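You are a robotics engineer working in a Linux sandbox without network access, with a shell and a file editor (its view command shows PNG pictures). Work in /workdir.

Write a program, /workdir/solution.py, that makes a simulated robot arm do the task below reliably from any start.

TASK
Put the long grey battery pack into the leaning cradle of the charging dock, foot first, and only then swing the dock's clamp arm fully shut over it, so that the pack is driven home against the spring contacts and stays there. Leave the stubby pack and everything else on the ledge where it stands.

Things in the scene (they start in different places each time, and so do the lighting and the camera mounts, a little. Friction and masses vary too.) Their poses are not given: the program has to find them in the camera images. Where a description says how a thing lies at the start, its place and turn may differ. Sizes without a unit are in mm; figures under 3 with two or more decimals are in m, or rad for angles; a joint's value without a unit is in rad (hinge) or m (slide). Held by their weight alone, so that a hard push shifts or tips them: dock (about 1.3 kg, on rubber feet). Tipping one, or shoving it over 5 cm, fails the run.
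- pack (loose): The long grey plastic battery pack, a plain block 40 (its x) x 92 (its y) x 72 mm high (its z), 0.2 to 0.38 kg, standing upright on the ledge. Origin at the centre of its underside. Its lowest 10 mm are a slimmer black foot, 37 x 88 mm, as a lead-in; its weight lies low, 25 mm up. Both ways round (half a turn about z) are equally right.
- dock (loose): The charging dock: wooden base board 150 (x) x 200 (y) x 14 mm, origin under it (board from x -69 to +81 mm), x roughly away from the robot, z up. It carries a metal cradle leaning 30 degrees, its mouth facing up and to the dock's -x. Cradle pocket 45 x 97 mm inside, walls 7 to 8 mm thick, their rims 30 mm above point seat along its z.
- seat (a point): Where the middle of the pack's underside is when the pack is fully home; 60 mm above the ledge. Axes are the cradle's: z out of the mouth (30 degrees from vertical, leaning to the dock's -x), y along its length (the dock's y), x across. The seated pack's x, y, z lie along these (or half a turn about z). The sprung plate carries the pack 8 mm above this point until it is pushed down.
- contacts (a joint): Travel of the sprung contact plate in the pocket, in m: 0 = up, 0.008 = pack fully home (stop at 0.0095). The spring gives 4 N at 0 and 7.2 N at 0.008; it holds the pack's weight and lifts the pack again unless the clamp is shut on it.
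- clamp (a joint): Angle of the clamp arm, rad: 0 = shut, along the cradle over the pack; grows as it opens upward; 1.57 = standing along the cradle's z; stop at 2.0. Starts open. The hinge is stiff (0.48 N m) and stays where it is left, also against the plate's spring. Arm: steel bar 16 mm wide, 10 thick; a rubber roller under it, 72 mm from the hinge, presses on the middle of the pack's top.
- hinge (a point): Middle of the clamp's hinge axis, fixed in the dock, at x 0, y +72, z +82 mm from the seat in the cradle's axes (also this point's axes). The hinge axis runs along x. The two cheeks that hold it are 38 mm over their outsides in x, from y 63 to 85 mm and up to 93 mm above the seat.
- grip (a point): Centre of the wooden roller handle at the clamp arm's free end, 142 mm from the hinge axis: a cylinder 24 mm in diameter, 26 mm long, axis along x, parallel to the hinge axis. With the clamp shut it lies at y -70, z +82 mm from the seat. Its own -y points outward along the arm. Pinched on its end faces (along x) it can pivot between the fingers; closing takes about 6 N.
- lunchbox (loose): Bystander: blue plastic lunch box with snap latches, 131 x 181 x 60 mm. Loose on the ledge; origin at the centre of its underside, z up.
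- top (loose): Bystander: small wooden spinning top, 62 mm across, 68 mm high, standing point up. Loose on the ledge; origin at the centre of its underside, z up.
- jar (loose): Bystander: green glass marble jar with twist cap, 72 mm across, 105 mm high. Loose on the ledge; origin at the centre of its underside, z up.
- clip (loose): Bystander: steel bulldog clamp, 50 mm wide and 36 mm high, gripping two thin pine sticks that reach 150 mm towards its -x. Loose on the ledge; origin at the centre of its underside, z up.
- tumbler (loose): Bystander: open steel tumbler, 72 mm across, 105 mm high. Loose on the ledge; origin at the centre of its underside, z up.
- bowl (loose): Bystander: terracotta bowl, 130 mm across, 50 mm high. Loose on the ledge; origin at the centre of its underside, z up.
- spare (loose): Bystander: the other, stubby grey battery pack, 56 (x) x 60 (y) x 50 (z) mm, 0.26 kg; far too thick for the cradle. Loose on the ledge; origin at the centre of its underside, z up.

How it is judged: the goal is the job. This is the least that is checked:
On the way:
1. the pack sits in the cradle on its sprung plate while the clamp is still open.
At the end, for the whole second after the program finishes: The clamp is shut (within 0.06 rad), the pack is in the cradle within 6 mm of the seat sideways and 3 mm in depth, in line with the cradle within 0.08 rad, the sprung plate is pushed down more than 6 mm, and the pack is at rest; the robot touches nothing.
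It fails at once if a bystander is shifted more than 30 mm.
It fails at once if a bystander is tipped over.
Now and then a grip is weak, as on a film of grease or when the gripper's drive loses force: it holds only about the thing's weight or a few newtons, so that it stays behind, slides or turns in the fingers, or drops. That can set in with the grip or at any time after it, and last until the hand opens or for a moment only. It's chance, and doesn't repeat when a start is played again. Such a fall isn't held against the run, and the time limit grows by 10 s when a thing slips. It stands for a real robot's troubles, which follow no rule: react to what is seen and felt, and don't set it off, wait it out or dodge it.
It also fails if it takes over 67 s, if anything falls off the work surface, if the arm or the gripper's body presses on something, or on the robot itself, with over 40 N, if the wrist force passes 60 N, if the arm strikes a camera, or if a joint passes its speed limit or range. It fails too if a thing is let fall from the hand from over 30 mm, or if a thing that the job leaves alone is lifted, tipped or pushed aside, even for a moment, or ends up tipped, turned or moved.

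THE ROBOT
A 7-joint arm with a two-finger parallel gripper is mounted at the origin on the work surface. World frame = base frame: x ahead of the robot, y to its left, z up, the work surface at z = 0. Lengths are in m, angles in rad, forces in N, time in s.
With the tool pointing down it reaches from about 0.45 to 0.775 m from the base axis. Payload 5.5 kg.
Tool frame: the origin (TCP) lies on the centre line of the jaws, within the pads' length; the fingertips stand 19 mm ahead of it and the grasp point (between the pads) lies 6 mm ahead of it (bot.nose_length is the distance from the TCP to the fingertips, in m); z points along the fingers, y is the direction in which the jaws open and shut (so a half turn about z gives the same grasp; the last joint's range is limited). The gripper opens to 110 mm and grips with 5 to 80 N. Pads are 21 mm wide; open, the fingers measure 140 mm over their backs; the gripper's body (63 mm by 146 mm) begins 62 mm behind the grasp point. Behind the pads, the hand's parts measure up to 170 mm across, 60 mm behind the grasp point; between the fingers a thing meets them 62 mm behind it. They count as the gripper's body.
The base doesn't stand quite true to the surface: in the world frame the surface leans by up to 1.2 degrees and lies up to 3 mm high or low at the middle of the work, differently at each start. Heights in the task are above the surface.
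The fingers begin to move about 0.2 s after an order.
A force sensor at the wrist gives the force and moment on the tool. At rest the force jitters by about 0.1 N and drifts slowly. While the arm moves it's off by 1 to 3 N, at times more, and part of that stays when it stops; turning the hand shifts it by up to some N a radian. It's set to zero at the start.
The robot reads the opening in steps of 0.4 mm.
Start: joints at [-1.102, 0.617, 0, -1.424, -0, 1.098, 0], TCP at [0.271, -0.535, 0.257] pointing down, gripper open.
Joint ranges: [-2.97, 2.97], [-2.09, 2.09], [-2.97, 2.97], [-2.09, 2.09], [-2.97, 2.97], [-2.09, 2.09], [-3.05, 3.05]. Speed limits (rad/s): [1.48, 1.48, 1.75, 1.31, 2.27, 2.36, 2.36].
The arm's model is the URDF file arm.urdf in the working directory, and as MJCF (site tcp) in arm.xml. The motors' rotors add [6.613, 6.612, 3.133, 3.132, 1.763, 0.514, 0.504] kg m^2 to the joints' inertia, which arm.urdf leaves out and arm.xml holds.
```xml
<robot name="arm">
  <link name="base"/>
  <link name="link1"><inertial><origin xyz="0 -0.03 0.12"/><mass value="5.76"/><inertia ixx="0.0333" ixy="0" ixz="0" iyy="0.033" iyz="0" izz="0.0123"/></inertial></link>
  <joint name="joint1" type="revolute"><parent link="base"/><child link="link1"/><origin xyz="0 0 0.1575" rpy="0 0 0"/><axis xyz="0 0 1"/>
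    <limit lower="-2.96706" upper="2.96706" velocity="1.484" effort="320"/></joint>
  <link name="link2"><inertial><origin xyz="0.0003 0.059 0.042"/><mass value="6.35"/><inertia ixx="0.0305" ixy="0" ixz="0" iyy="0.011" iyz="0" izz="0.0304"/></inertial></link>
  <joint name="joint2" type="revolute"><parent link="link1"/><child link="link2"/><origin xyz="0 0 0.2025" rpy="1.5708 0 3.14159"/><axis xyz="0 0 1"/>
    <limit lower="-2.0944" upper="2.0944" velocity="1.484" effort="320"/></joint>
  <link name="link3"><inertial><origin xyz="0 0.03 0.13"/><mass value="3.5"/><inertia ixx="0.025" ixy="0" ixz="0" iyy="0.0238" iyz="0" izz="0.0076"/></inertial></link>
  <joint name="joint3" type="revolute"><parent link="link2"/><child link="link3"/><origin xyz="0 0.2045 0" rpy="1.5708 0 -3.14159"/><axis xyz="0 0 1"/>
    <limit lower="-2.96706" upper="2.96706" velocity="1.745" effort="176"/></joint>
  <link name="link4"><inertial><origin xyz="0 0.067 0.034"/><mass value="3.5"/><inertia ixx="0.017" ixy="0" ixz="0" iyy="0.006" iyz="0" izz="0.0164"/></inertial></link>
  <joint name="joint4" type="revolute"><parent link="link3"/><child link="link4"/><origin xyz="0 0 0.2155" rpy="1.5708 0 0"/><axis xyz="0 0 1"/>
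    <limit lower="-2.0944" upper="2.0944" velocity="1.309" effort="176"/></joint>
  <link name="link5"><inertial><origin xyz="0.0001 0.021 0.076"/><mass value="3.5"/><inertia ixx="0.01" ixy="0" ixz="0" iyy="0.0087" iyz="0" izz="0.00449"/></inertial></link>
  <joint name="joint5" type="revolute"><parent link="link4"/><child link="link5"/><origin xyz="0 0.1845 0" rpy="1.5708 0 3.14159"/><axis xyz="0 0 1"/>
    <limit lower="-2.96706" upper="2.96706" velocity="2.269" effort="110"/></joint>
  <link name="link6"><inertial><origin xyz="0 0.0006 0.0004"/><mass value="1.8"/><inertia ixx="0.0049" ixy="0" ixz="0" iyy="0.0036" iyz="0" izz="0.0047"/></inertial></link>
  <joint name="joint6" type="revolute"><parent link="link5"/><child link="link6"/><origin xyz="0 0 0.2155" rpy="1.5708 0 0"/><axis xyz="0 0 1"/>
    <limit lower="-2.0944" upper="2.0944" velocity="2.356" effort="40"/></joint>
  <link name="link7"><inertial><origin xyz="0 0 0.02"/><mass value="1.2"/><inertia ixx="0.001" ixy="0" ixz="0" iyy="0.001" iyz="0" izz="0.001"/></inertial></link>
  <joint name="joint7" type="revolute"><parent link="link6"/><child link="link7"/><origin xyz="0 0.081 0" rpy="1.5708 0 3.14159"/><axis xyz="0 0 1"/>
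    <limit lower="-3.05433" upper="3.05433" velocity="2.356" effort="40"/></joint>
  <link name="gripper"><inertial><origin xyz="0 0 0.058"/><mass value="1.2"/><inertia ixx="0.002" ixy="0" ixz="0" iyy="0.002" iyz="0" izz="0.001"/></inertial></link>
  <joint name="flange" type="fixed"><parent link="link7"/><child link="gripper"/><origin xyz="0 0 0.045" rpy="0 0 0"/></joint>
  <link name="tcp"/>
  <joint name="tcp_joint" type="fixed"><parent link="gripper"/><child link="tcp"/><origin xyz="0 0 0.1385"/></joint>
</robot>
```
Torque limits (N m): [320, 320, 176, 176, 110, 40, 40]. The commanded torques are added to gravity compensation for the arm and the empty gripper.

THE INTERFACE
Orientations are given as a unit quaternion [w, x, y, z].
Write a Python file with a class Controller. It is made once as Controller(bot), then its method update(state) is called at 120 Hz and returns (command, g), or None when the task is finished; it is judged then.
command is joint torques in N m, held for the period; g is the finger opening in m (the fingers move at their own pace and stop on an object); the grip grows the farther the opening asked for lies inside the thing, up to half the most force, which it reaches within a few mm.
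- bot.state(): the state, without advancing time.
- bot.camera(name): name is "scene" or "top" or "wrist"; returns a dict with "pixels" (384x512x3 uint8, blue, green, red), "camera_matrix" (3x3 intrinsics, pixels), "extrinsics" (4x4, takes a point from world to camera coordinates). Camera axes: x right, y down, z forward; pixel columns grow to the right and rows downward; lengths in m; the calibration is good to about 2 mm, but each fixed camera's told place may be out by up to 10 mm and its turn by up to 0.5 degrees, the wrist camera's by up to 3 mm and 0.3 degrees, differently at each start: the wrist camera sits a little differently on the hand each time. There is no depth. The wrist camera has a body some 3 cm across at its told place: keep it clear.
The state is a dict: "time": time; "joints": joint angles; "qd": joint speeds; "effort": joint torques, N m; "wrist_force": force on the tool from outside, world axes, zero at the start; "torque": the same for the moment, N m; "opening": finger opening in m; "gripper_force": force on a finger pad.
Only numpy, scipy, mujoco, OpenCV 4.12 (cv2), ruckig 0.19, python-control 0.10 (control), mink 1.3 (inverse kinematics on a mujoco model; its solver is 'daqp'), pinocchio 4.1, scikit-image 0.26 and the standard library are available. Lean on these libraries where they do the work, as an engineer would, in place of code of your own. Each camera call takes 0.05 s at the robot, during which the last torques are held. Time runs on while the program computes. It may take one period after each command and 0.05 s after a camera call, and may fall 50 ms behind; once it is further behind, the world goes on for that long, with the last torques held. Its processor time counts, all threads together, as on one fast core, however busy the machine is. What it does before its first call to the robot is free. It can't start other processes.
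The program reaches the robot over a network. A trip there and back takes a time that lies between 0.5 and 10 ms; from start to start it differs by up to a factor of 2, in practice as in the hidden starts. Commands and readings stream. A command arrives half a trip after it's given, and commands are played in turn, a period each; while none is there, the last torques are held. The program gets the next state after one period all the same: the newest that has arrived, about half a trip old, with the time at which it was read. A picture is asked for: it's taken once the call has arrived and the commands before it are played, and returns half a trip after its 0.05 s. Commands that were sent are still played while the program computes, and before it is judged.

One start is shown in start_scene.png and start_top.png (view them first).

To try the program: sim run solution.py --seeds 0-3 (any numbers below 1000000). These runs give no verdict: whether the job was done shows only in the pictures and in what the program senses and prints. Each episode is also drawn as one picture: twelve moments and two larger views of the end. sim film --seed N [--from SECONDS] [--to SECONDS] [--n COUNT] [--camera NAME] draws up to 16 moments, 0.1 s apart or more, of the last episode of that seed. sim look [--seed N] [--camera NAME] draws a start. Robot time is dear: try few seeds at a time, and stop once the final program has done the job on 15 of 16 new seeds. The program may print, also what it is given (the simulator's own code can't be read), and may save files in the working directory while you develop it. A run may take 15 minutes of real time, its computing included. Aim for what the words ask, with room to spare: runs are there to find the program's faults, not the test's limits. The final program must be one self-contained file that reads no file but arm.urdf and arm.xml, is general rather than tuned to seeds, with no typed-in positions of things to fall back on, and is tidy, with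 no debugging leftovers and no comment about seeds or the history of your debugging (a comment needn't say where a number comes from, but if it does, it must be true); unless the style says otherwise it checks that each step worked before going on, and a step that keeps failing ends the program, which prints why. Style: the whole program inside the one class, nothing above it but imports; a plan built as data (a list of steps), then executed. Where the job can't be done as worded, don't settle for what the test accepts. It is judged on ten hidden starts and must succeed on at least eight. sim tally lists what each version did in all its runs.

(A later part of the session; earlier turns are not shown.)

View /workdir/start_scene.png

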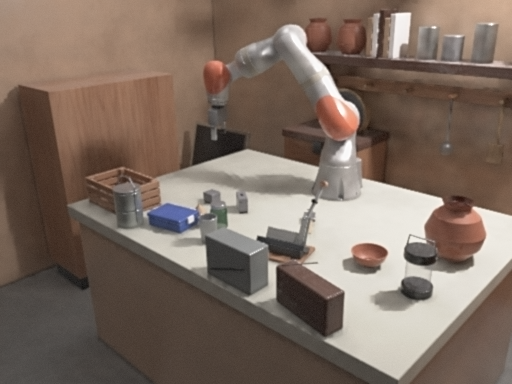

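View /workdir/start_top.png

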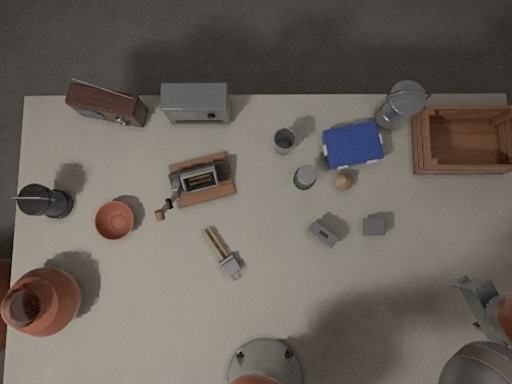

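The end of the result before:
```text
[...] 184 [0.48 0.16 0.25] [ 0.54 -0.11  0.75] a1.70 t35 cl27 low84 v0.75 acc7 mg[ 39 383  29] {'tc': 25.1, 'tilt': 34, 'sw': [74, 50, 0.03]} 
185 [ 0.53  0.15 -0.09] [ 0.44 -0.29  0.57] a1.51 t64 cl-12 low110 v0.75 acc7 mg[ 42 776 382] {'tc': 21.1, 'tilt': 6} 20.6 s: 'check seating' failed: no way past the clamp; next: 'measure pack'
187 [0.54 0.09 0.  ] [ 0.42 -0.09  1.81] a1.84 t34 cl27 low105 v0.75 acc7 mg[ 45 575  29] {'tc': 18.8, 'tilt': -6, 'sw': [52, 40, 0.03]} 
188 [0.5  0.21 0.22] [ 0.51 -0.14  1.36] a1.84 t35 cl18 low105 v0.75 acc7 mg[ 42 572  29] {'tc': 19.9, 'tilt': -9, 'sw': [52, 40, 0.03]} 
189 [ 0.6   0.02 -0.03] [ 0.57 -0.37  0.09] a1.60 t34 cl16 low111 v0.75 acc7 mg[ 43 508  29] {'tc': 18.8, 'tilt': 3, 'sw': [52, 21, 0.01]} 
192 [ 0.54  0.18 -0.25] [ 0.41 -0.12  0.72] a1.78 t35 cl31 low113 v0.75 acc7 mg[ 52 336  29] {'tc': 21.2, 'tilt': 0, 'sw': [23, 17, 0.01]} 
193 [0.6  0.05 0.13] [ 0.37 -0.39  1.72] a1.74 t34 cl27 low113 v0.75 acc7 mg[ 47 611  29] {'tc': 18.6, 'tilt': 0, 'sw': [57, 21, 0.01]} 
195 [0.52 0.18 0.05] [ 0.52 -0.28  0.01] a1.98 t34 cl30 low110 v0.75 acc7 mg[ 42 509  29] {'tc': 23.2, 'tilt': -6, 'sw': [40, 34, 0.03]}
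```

```bash
cd /workdir; cat > dev/ed.py <<'E'
class F:
    def __init__(s,p='solution.py'): s.p=p; s.s=open(p).read()
    def rep(s,a,b):
        assert s.s.count(a)==1,(s.s.count(a),a); s.s=s.s.replace(a,b)
    def fn(s,name,new):
        import re
        a=s.s.index(f"    def {name}("); m=re.search(r"\n\n    (def|@|# -)",s.s[a:]); s.s=s.s[:a]+new.strip('\n')+s.s[a+m.start():]
    def save(s): open(s.p,'w').write(s.s)
E
PYTHONPATH=dev python - <<'E'
from ed import F
f=F()
f.fn('_swing_to','''
    def _swing_to(self, joints):
        """Moves in joint space, in an arch as high as it takes to clear the clamp."""
        yield from self._brace()
        needed = min(0.03, *(0.8 * self._clamp_clearance(self._tool(end)) for end in (self.q, joints)))
        detours = itertools.product(self._detours(self.q), self._detours(joints))
        for (up, leave), (down, arrive) in sorted(detours, key=lambda pair: pair[0][0] + pair[1][0]):
            corners = [self.q, leave, leave, arrive, arrive, joints] if up + down else [self.q, joints]
            knots = BPoly(np.array(corners)[:, None], [0, 1])(np.linspace(0, 1, 25))
            if all(self._clamp_clearance(self._tool(knot)) > needed for knot in knots[1:]):
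                return (yield from self._travel(knots, 0.7, 25))
        raise RuntimeError("no way past the clamp")

    def _detours(self, joints):
        """Joints that hold the hand higher and further from the hinge, each with its distance."""
        tool, detours = self._tool(joints), [(0, joints)]
        for shift in ((0, 0, 0.08), (0, 0, 0.18), (0, -0.04, 0.12), (0, -0.06, 0.26)):
            with contextlib.suppress(RuntimeError):
                pose = self._pose(self.poses["dock"][:3, :3] @ shift) @ tool
                detours.append((np.linalg.norm(shift), self._joints_for(pose, joints)))
        return detours
''')
f.rep("        self.data = mujoco","        self.model.jnt_range[4:] *= 0.96\n        self.data = mujoco")
f.rep("np.clip(spin, -3, 3)","np.clip(spin, -2.8, 2.8)")
f.rep("self._clamp_clearance(entry)) > 0.012","self._clamp_clearance(entry)) > 0.018")
f.save()
f=F('dev/dry.py'); f.rep("T=c._tool();","T=c._tool(); c.info['elb']=min(c.info.get('elb',999),int(c.data.xpos[4,2]*1e3));"); f.save()
E
cat > dev/drysum.sh <<'E'
OMP_NUM_THREADS=1 python dev/dry.py $1 > dry.txt; python - <<'F'
import re,numpy as np
for l in open('/workdir/dry.txt'):
    t,cl,low,acc=[int(re.search(' '+k+r'(-?\d+)',l)[1]) for k in('t','cl','low','acc')]; mg=list(map(int,re.search(r'mg\[(.*?)\]',l)[1].split())); e=int(re.search(r"elb': (\d+)",l)[1])
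    if t>41 or cl<12 or low<85 or acc>12 or min(mg)<32 or e<450 or 'fail' in l: print(l,end='')
F
E
sh dev/drysum.sh 200
cat > dev/go.sh <<'E'
cat solution.py dev/tail.py $2 > dev_solution.py
sim run dev_solution.py --seeds $1 > last.txt; cat last.txt
python - <<'F'
import re,os
for s,t in re.findall(r'seed (\d+):.*?tag (\d+)',open('last.txt').read(),re.S): os.rename(f'data/run_{t}.pkl',f'data/seed_{s}.pkl')
F
E
cat > dev/show.py <<'E'
from off import *
S,L,N=load(sys.argv[1]); print('\n'.join(N)); c=new(); I=[]
for s in S:
    c.poses=s.get('after',s['poses']); c.holding=s['holding']; v=c._make_view(s['c'],s['shot'],s['tool'],s['op'])
    im=draw(c,v,s['shot']['pixels'],['dock','cradle','clamp','pack'] if 'after' in s else [],1); cv2.putText(im,f"{len(I)} {s['t']:.1f} {s['step']}",(5,378),0,.6,(255,255,255),1); I.append(im)
cv2.imwrite('m.png',grid(I,4))
import matplotlib.pyplot as P
f,a=P.subplots(4,figsize=(16,10),sharex=True); t=L[:,0]
a[0].plot(t,1e3*(L[:,8:11]-L[:,11:14]));a[1].plot(t,L[:,14:17]);a[2].plot(t,1e3*L[:,17:19]);a[3].plot(t,L[:,19],t,L[:,20]*10)
for x in a:x.grid()
P.tight_layout();P.savefig('m3.png')
E
```

```text
1 [ 0.6   0.28 -0.23] [ 0.61 -0.3   1.33] a1.91 t37 cl33 low113 v0.75 acc7 mg[177 167  29] {'elb': 572, 'tc': 26.0, 'tilt': 0, 'sw': [23, -1, 0.0]} 
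2 [ 0.53 -0.01 -0.15] [ 0.52 -0.2   0.47] a1.72 t35 cl29 low87 v0.75 acc7 mg[ 43 445  30] {'elb': 551, 'tc': 24.6, 'tilt': 32, 'sw': [63, 45, 0.03]} 
4 [0.58 0.23 0.32] [ 0.44 -0.04  2.92] a1.59 t33 cl24 low110 v0.75 acc7 mg[ 61 435  30] {'elb': 680, 'tc': 18.3, 'tilt': 6, 'sw': [34, 4, 0.0]} 
8 [ 0.56  0.3  -0.12] [ 0.56 -0.08  1.23] a1.72 t36 cl24 low113 v0.75 acc7 mg[ 62 120  28] {'elb': 593, 'tc': 19.9, 'tilt': 0, 'sw': [23, -1, 0.0]} 
11 [0.51 0.13 0.07] [ 0.34 -0.36  2.92] a1.54 t34 cl29 low81 v0.75 acc7 mg[ 41 495  29] {'elb': 581, 'tc': 24.3, 'tilt': 37, 'sw': [52, 46, 0.03]} 
12 [ 0.54  0.28 -0.21] [ 0.38 -0.28  0.72] a1.84 t36 cl32 low113 v0.75 acc7 mg[ 48 145  29] {'elb': 610, 'tc': 22.4, 'tilt': 0, 'sw': [23, -1, 0.0]} 
16 [ 0.62  0.11 -0.27] [ 0.43 -0.18  0.07] a1.94 t34 cl30 low113 v0.74 acc7 mg[ 48 180  29] {'elb': 613, 'tc': 20.5, 'tilt': 0, 'sw': [23, -1, 0.0]} 
19 [ 0.58  0.28 -0.15] [ 0.35 -0.3   2.26] a1.89 t35 cl33 low113 v0.74 acc7 mg[ 90 174  29] {'elb': 604, 'tc': 24.8, 'tilt': 0, 'sw': [23, -1, 0.0]} 
20 [ 0.55  0.12 -0.25] [ 0.48 -0.26  0.23] a1.55 t34 cl21 low110 v0.74 acc7 mg[ 44 325  29] {'elb': 635, 'tc': 18.8, 'tilt': 6, 'sw': [23, 23, 0.01]} 
22 [ 0.57  0.04 -0.27] [ 0.52 -0.24  3.1 ] a1.93 t34 cl30 low111 v0.75 acc7 mg[ 42 304  29] {'elb': 635, 'tc': 23.4, 'tilt': -3, 'sw': [40, 22, 0.02]} 
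24 [0.56 0.1  0.05] [ 0.48 -0.2   1.79] a1.94 t34 cl28 low110 v0.75 acc7 mg[ 41 476  29] {'elb': 638, 'tc': 23.0, 'tilt': -3, 'sw': [46, 34, 0.03]} 
25 [ 0.52 -0.03 -0.19] [ 0.44 -0.42  0.61] a2.00 t35 cl24 low100 v0.75 acc7 mg[ 46 313  29] {'elb': 597, 'tc': 19.4, 'tilt': -14, 'sw': [69, 45, 0.04]} 
26 [0.63 0.03 0.04] [ 0.38 -0.22  1.07] a1.98 t35 cl31 low113 v0.75 acc7 mg[ 59 457  31] {'elb': 683, 'tc': 24.2, 'tilt': 0, 'sw': [34, -2, 0.0]} 
29 [0.49 0.14 0.01] [ 0.41 -0.37  0.07] a1.70 t34 cl19 low99 v0.75 acc7 mg[ 43 484  29] {'elb': 598, 'tc': 19.2, 'tilt': -6, 'sw': [52, 46, 0.03]} 
30 [ 0.54  0.11 -0.27] [ 0.5  -0.11  2.73] a1.66 t33 cl18 low113 v0.74 acc7 mg[ 44 344  29] {'elb': 658, 'tc': 18.1, 'tilt': 0, 'sw': [40, 22, 0.02]} 
32 [ 0.52  0.16 -0.08] [ 0.42 -0.15  3.05] a1.98 t34 cl26 low110 v0.75 acc7 mg[ 41 396  29] {'elb': 640, 'tc': 22.7, 'tilt': -6, 'sw': [46, 28, 0.02]} 
33 [0.59 0.16 0.27] [ 0.4  -0.19  1.13] a1.88 t35 cl30 low113 v0.75 acc7 mg[ 47 501  29] {'elb': 658, 'tc': 24.8, 'tilt': 0, 'sw': [57, 15, 0.01]} 
34 [ 0.48  0.26 -0.17] [ 0.52 -0.23  2.48] a1.94 t35 cl32 low113 v0.73 acc7 mg[ 43 267  29] {'elb': 635, 'tc': 24.2, 'tilt': 0, 'sw': [23, 17, 0.01]} 
35 [0.56 0.12 0.29] [ 0.6  -0.38  0.  ] a1.73 t35 cl28 low106 v0.75 acc7 mg[ 41 549  29] {'elb': 533, 'tc': 24.9, 'tilt': 3, 'sw': [69, 39, 0.02]} 
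37 [ 0.65  0.19 -0.28] [ 0.53 -0.3   1.41] a1.99 t35 cl33 low113 v0.75 acc7 mg[181 201  30] {'elb': 595, 'tc': 24.6, 'tilt': 0, 'sw': [23, -1, 0.0]} 
39 [ 0.6   0.15 -0.24] [ 0.42 -0.19  2.49] a1.58 t34 cl22 low110 v0.74 acc7 mg[ 52 182  29] {'elb': 617, 'tc': 18.4, 'tilt': 6, 'sw': [23, -1, 0.0]} 
40 [0.59 0.08 0.07] [ 0.54 -0.38  0.34] a1.82 t34 cl30 low113 v0.75 acc7 mg[ 45 469  29] {'elb': 583, 'tc': 23.8, 'tilt': 0, 'sw': [46, 22, 0.01]} 
44 [ 0.51  0.06 -0.06] [ 0.61 -0.36  2.69] a1.58 t35 cl28 low78 v0.75 acc7 mg[ 35 375  30] {'elb': 470, 'tc': 25.4, 'tilt': 40, 'sw': [69, 45, 0.03]} 
48 [0.57 0.17 0.01] [ 0.53 -0.17  2.71] a1.79 t34 cl33 low113 v0.75 acc7 mg[ 46 361  29] {'elb': 640, 'tc': 23.4, 'tilt': 0, 'sw': [29, 17, 0.01]} 
49 [ 0.57  0.17 -0.07] [ 0.51 -0.16  0.04] a1.89 t34 cl33 low113 v0.75 acc7 mg[ 47 326  29] {'elb': 649, 'tc': 23.6, 'tilt': 0, 'sw': [23, 17, 0.01]} 
53 [ 0.48  0.21 -0.11] [ 0.6  -0.38  2.09] a1.91 t35 cl24 low108 v0.74 acc7 mg[ 41 362  29] {'elb': 524, 'tc': 19.9, 'tilt': -9, 'sw': [34, 28, 0.02]} 
54 [ 0.53  0.14 -0.28] [ 0.5  -0.39  1.43] a1.83 t35 cl31 low111 v0.75 acc7 mg[ 42 310  29] {'elb': 594, 'tc': 19.5, 'tilt': -3, 'sw': [23, 23, 0.02]} 
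58 [0.55 0.02 0.02] [ 0.6  -0.21  0.85] a1.98 t34 cl29 low100 v0.75 acc7 mg[ 45 493  30] {'elb': 589, 'tc': 23.9, 'tilt': 0, 'sw': [63, 45, 0.03]} 
59 [ 0.62  0.24 -0.25] [ 0.44 -0.35  0.5 ] a1.50 t36 cl21 low108 v0.75 acc7 mg[166 175  29] {'elb': 592, 'tc': 19.9, 'tilt': 9, 'sw': [23, -1, 0.0]} 
61 [0.57 0.22 0.11] [ 0.54 -0.25  3.13] a2.00 t34 cl30 low113 v0.75 acc7 mg[ 49 337  29] {'elb': 623, 'tc': 20.8, 'tilt': 0, 'sw': [34, 4, 0.0]} 
63 [ 0.61  0.3  -0.2 ] [ 0.48 -0.34  0.54] a1.68 t36 cl19 low113 v0.75 acc7 mg[219 208  29] {'elb': 592, 'tc': 20.2, 'tilt': 0, 'sw': [23, -1, 0.0]} 
65 [ 0.55 -0.02 -0.23] [ 0.33 -0.3   0.08] a1.97 t38 cl30 low108 v0.75 acc7 mg[ 41 379  30] {'elb': 630, 'tc': 22.3, 'tilt': -9, 'sw': [57, 33, 0.03]} 
67 [0.58 0.01 0.01] [ 0.42 -0.19  1.35] a1.65 t34 cl24 low111 v0.75 acc7 mg[ 43 525  29] {'elb': 633, 'tc': 19.4, 'tilt': 3, 'sw': [57, 33, 0.02]} 
70 [ 0.57  0.21 -0.12] [ 0.61 -0.13  1.44] a1.60 t35 cl26 low110 v0.75 acc7 mg[ 49 221  29] {'elb': 588, 'tc': 19.8, 'tilt': 6, 'sw': [23, 5, 0.0]} 
71 [0.54 0.14 0.17] [ 0.51 -0.34  0.14] a1.76 t34 cl24 low105 v0.75 acc7 mg[ 41 509  29] {'elb': 614, 'tc': 19.1, 'tilt': -3, 'sw': [52, 40, 0.03]} 
73 [ 0.6   0.07 -0.15] [ 0.62 -0.33  0.1 ] a1.93 t35 cl32 low113 v0.75 acc7 mg[ 54 353  30] {'elb': 553, 'tc': 24.1, 'tilt': 0, 'sw': [34, 10, 0.01]} 
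75 [0.58 0.19 0.22] [ 0.62 -0.34  1.1 ] a1.71 t35 cl23 low113 v0.75 acc7 mg[ 45 444  30] {'elb': 550, 'tc': 20.0, 'tilt': 0, 'sw': [40, 16, 0.01]} 
78 [0.58 0.27 0.01] [ 0.57 -0.27  1.79] a1.69 t35 cl20 low113 v0.75 acc7 mg[ 64 143  29] {'elb': 596, 'tc': 19.3, 'tilt': 0, 'sw': [23, -1, 0.0]} 
80 [0.63 0.07 0.08] [ 0.42 -0.21  1.83] a1.83 t34 cl32 low113 v0.75 acc7 mg[ 63 451  30] {'elb': 675, 'tc': 23.3, 'tilt': 0, 'sw': [34, 4, 0.0]} 
85 [ 0.49  0.13 -0.02] [ 0.47 -0.08  2.49] a1.62 t33 cl22 low99 v0.75 acc7 mg[ 44 482  29] {'elb': 598, 'tc': 18.4, 'tilt': -3, 'sw': [52, 46, 0.03]} 
86 [0.63 0.03 0.08] [ 0.44 -0.28  2.49] a1.98 t34 cl30 low113 v0.75 acc7 mg[ 57 486  29] {'elb': 656, 'tc': 23.1, 'tilt': 0, 'sw': [40, 4, 0.0]} 
87 [ 0.62  0.23 -0.22] [ 0.47 -0.25  0.59] a1.77 t35 cl30 low113 v0.75 acc7 mg[129 179  29] {'elb': 598, 'tc': 21.5, 'tilt': 0, 'sw': [23, -1, 0.0]} 
88 [0.53 0.2  0.12] [ 0.53 -0.16  0.38] a1.59 t34 cl17 low111 v0.75 acc7 mg[ 42 426  29] {'elb': 637, 'tc': 18.8, 'tilt': 3, 'sw': [40, 28, 0.02]} 
90 [0.57 0.2  0.01] [ 0.45 -0.15  0.39] a1.85 t34 cl33 low113 v0.75 acc7 mg[ 50 326  29] {'elb': 662, 'tc': 23.8, 'tilt': 0, 'sw': [29, 11, 0.01]} 
91 [0.55 0.27 0.21] [ 0.41 -0.09  2.84] a1.64 t36 cl22 low111 v0.75 acc7 mg[ 46 349  30] {'elb': 665, 'tc': 21.1, 'tilt': 3, 'sw': [29, 11, 0.01]} 
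92 [ 0.62 -0.   -0.1 ] [ 0.43 -0.41  2.69] a1.52 t33 cl23 low108 v0.75 acc7 mg[ 49 419  28] {'elb': 615, 'tc': 18.1, 'tilt': 9, 'sw': [34, 4, 0.0]} 
94 [0.54 0.23 0.15] [ 0.34 -0.29  0.82] a1.78 t35 cl32 low113 v0.75 acc7 mg[ 46 390  29] {'elb': 671, 'tc': 24.9, 'tilt': 0, 'sw': [34, 22, 0.01]} 
95 [ 0.61  0.27 -0.18] [ 0.44 -0.26  1.5 ] a1.58 t36 cl23 low110 v0.75 acc7 mg[163 199  29] {'elb': 599, 'tc': 19.6, 'tilt': 6, 'sw': [23, -1, 0.0]} 
102 [0.52 0.16 0.21] [ 0.42 -0.15  1.46] a1.95 t34 cl30 low99 v0.75 acc7 mg[ 42 495  29] {'elb': 594, 'tc': 24.2, 'tilt': -6, 'sw': [57, 45, 0.03]} 
103 [0.55 0.19 0.13] [ 0.46 -0.23  2.32] a1.72 t34 cl24 low113 v0.75 acc7 mg[ 42 428  29] {'elb': 658, 'tc': 18.7, 'tilt': 0, 'sw': [52, 21, 0.02]} 
105 [ 0.63  0.3  -0.27] [ 0.48 -0.27  0.65] a1.94 t36 cl33 low113 v0.75 acc7 mg[285 216  30] {'elb': 571, 'tc': 25.1, 'tilt': 0, 'sw': [23, -1, 0.0]} 
106 [ 0.6  0.2 -0.3] [ 0.41 -0.26  0.29] a1.54 t35 cl17 low110 v0.75 acc7 mg[ 76 177  30] {'elb': 608, 'tc': 19.4, 'tilt': 6, 'sw': [23, -1, 0.0]} 
112 [0.51 0.25 0.2 ] [ 0.34 -0.39  1.56] a1.91 t36 cl30 low110 v0.75 acc7 mg[ 41 419  29] {'elb': 650, 'tc': 24.9, 'tilt': -6, 'sw': [40, 28, 0.02]} 
113 [ 0.6   0.03 -0.3 ] [ 0.54 -0.23  1.93] a1.64 t33 cl22 low111 v0.75 acc7 mg[ 49 315  29] {'elb': 632, 'tc': 18.3, 'tilt': 3, 'sw': [29, 11, 0.01]} 
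116 [0.52 0.26 0.3 ] [ 0.61 -0.22  1.88] a1.65 t34 cl24 low111 v0.75 acc7 mg[ 43 445  29] {'elb': 599, 'tc': 19.3, 'tilt': 3, 'sw': [40, 28, 0.02]} 
119 [ 0.62 -0.02  0.04] [ 0.61 -0.37  2.77] a1.60 t34 cl25 low110 v0.75 acc7 mg[ 45 531  29] {'elb': 535, 'tc': 23.4, 'tilt': 6, 'sw': [63, 9, 0.01]} 
121 [0.63 0.07 0.21] [ 0.5  -0.19  2.49] a1.72 t33 cl24 low113 v0.75 acc7 mg[ 61 520  29] {'elb': 650, 'tc': 18.1, 'tilt': 0, 'sw': [46, -2, 0.0]} 
122 [ 0.67 -0.01  0.27] [ 0.6  -0.41  2.  ] a1.82 t34 cl29 low113 v0.75 acc7 mg[ 60 523  30] {'elb': 532, 'tc': 23.6, 'tilt': 0, 'sw': [40, -2, 0.0]} 
126 [ 0.48  0.28 -0.29] [ 0.61 -0.37  0.32] a1.91 t37 cl30 low113 v0.74 acc7 mg[ 77 176  29] {'elb': 538, 'tc': 25.8, 'tilt': 0, 'sw': [23, 11, 0.01]} 
130 [0.65 0.03 0.3 ] [ 0.47 -0.23  1.07] a1.89 t34 cl25 low113 v0.75 acc7 mg[ 58 594  29] {'elb': 654, 'tc': 23.4, 'tilt': 0, 'sw': [52, 3, 0.0]} 
132 [0.51 0.24 0.16] [ 0.59 -0.09  1.92] a1.77 t34 cl22 low111 v0.75 acc7 mg[ 41 414  29] {'elb': 616, 'tc': 19.1, 'tilt': -3, 'sw': [40, 28, 0.02]} 
135 [0.61 0.06 0.26] [ 0.62 -0.33  0.58] a1.95 t35 cl28 low113 v0.75 acc7 mg[ 43 578  29] {'elb': 553, 'tc': 24.6, 'tilt': 0, 'sw': [69, 15, 0.01]} 
141 [ 0.66  0.3  -0.33] [ 0.38 -0.21  1.89] a1.69 t35 cl20 low113 v0.74 acc7 mg[ 73 204  29] {'elb': 558, 'tc': 19.8, 'tilt': 0, 'sw': [23, -1, 0.0]} 
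142 [ 0.53  0.05 -0.1 ] [ 0.46 -0.2   2.54] a1.61 t33 cl18 low105 v0.75 acc7 mg[ 42 482  29] {'elb': 619, 'tc': 18.1, 'tilt': 0, 'sw': [52, 40, 0.03]} 
143 [0.58 0.29 0.  ] [ 0.52 -0.14  2.77] a1.69 t34 cl20 low113 v0.74 acc7 mg[ 88 176  30] {'elb': 602, 'tc': 18.6, 'tilt': 0, 'sw': [23, -1, 0.0]} 
145 [ 0.55  0.22 -0.16] [ 0.59 -0.31  1.34] a1.64 t36 cl22 low111 v0.75 acc7 mg[ 59 224  29] {'elb': 584, 'tc': 19.9, 'tilt': 3, 'sw': [23, 11, 0.01]} 
146 [0.5  0.12 0.22] [ 0.43 -0.18  1.92] a1.67 t35 cl27 low93 v0.75 acc7 mg[ 45 433  30] {'elb': 565, 'tc': 25.4, 'tilt': 26, 'sw': [74, 50, 0.03]} 
149 [ 0.5   0.06 -0.18] [ 0.54 -0.24  0.62] a1.74 t34 cl17 low99 v0.75 acc7 mg[ 44 477  29] {'elb': 598, 'tc': 19.1, 'tilt': -9, 'sw': [52, 46, 0.03]} 
150 [0.48 0.28 0.19] [ 0.43 -0.15  2.3 ] a1.91 t35 cl30 low110 v0.75 acc7 mg[ 44 397  29] {'elb': 655, 'tc': 24.1, 'tilt': -6, 'sw': [40, 28, 0.02]} 
151 [0.6  0.09 0.14] [ 0.53 -0.24  1.5 ] a1.50 t33 cl21 low108 v0.75 acc7 mg[ 49 496  29] {'elb': 644, 'tc': 18.9, 'tilt': 9, 'sw': [57, 15, 0.01]} 
152 [ 0.53  0.06 -0.3 ] [ 0.49 -0.21  2.48] a1.96 t34 cl29 low108 v0.75 acc7 mg[ 45 395  26] {'elb': 635, 'tc': 18.2, 'tilt': -9, 'sw': [34, 34, 0.03]} 
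155 [ 0.55  0.24 -0.09] [ 0.52 -0.32  2.28] a1.61 t35 cl17 low111 v0.74 acc7 mg[ 50 203  29] {'elb': 615, 'tc': 19.2, 'tilt': 3, 'sw': [23, 5, 0.0]} 
156 [ 0.51 -0.03 -0.27] [ 0.35 -0.32  2.37] a1.97 t34 cl20 low99 v0.75 acc7 mg[ 42 402  29] {'elb': 598, 'tc': 18.4, 'tilt': -14, 'sw': [57, 45, 0.04]} 
157 [ 0.54  0.25 -0.07] [ 0.39 -0.29  2.84] a1.51 t35 cl22 low108 v0.74 acc7 mg[ 48 219  29] {'elb': 635, 'tc': 19.4, 'tilt': 9, 'sw': [23, 11, 0.01]} 
160 [ 0.61  0.16 -0.09] [ 0.52 -0.17  1.14] a1.68 t35 cl18 low113 v0.75 acc7 mg[ 45 220  29] {'elb': 621, 'tc': 19.2, 'tilt': 0, 'sw': [23, -1, 0.0]} 
161 [ 0.59  0.21 -0.17] [ 0.41 -0.19  0.54] a1.90 t35 cl33 low113 v0.75 acc7 mg[ 47 124  29] {'elb': 596, 'tc': 24.4, 'tilt': 0, 'sw': [23, -1, 0.0]} 
162 [0.54 0.04 0.07] [ 0.5  -0.34  2.5 ] a1.59 t34 cl23 low94 v0.75 acc7 mg[ 40 530  29] {'elb': 564, 'tc': 18.5, 'tilt': 3, 'sw': [69, 51, 0.03]} 
164 [ 0.5   0.09 -0.09] [ 0.38 -0.35  3.03] a1.77 t34 cl20 low99 v0.75 acc7 mg[ 43 398  29] {'elb': 599, 'tc': 18.9, 'tilt': -9, 'sw': [57, 45, 0.03]} 
165 [0.59 0.16 0.18] [ 0.6  -0.09  0.37] a1.56 t33 cl19 low110 v0.75 acc7 mg[ 53 441  30] {'elb': 605, 'tc': 18.4, 'tilt': 6, 'sw': [46, 10, 0.01]} 
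166 [ 0.58  0.02 -0.11] [ 0.6  -0.29  3.02] a1.74 t34 cl26 low113 v0.75 acc7 mg[ 43 452  29] {'elb': 578, 'tc': 18.6, 'tilt': 0, 'sw': [40, 28, 0.02]} 
167 [0.57 0.24 0.28] [ 0.42 -0.14  1.59] a1.78 t34 cl32 low113 v0.75 acc7 mg[ 52 418  30] {'elb': 679, 'tc': 19.2, 'tilt': 0, 'sw': [34, 10, 0.01]} 
168 [ 0.5   0.13 -0.26] [ 0.45 -0.09  2.53] a1.52 t33 cl19 low111 v0.74 acc7 mg[ 41 369  30] {'elb': 649, 'tc': 18.1, 'tilt': 3, 'sw': [40, 28, 0.02]} 
169 [ 0.59  0.22 -0.03] [ 0.54 -0.34  0.64] a1.89 t35 cl33 low113 v0.75 acc7 mg[ 43 202  29] {'elb': 599, 'tc': 24.8, 'tilt': 0, 'sw': [23, -1, 0.0]} 
171 [0.57 0.12 0.26] [ 0.5  -0.33  2.5 ] a1.77 t34 cl29 low111 v0.75 acc7 mg[ 42 554  29] {'elb': 617, 'tc': 24.4, 'tilt': 0, 'sw': [63, 33, 0.02]} 
172 [0.52 0.27 0.06] [ 0.42 -0.23  1.16] a1.71 t36 cl23 low113 v0.75 acc7 mg[ 61 291  29] {'elb': 658, 'tc': 20.1, 'tilt': 0, 'sw': [23, 17, 0.01]} 
173 [ 0.5   0.14 -0.15] [ 0.47 -0.29  1.99] a1.90 t34 cl25 low108 v0.75 acc7 mg[ 41 417  29] {'elb': 628, 'tc': 23.8, 'tilt': -9, 'sw': [46, 34, 0.03]} 
175 [ 0.62  0.14 -0.28] [ 0.34 -0.38  0.99] a1.90 t36 cl33 low113 v0.75 acc7 mg[ 45 110  29] {'elb': 590, 'tc': 24.8, 'tilt': 0, 'sw': [23, -1, 0.0]} 
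177 [0.6  0.07 0.06] [ 0.49 -0.1   0.53] a1.89 t34 cl30 low113 v0.75 acc7 mg[ 48 472  29] {'elb': 649, 'tc': 23.7, 'tilt': 0, 'sw': [57, 15, 0.01]} 
179 [ 0.56  0.26 -0.07] [ 0.61 -0.25  0.02] a1.80 t35 cl33 low113 v0.74 acc7 mg[ 52 176  29] {'elb': 585, 'tc': 24.4, 'tilt': 0, 'sw': [23, 5, 0.0]} 
182 [ 0.52  0.08 -0.02] [ 0.42 -0.11  0.91] a1.79 t38 cl16 low99 v0.75 acc7 mg[ 43 470  29] {'elb': 597, 'tc': 22.9, 'tilt': -9, 'sw': [57, 45, 0.03]} 
184 [0.48 0.16 0.25] [ 0.54 -0.11  0.75] a1.70 t35 cl27 low84 v0.75 acc7 mg[ 39 374  29] {'elb': 541, 'tc': 25.2, 'tilt': 34, 'sw': [74, 50, 0.03]} 
185 [ 0.53  0.15 -0.09] [ 0.44 -0.29  0.57] a1.51 t34 cl19 low110 v0.75 acc7 mg[ 42 388  29] {'elb': 640, 'tc': 19.1, 'tilt': 6, 'sw': [34, 28, 0.02]} 
187 [0.54 0.09 0.  ] [ 0.42 -0.09  1.81] a1.84 t34 cl25 low105 v0.75 acc7 mg[ 45 491  29] {'elb': 618, 'tc': 23.6, 'tilt': -6, 'sw': [52, 40, 0.03]} 
188 [0.5  0.21 0.22] [ 0.51 -0.14  1.36] a1.84 t35 cl18 low105 v0.75 acc7 mg[ 42 488  30] {'elb': 619, 'tc': 19.9, 'tilt': -9, 'sw': [52, 40, 0.03]} 
189 [ 0.6   0.02 -0.03] [ 0.57 -0.37  0.09] a1.60 t34 cl25 low110 v0.75 acc7 mg[ 43 414  29] {'elb': 557, 'tc': 18.9, 'tilt': 6, 'sw': [52, 21, 0.01]} 
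192 [ 0.54  0.18 -0.25] [ 0.41 -0.12  0.72] a1.78 t35 cl32 low113 v0.75 acc7 mg[ 52 252  29] {'elb': 654, 'tc': 21.2, 'tilt': 0, 'sw': [23, 17, 0.01]} 
193 [0.6  0.05 0.13] [ 0.37 -0.39  1.72] a1.74 t33 cl25 low113 v0.75 acc7 mg[ 47 528  29] {'elb': 648, 'tc': 23.3, 'tilt': 0, 'sw': [57, 21, 0.01]} 
195 [0.52 0.18 0.05] [ 0.52 -0.28  0.01] a1.98 t34 cl29 low110 v0.75 acc7 mg[ 42 425  29] {'elb': 632, 'tc': 23.3, 'tilt': -6, 'sw': [40, 34, 0.03]}
```

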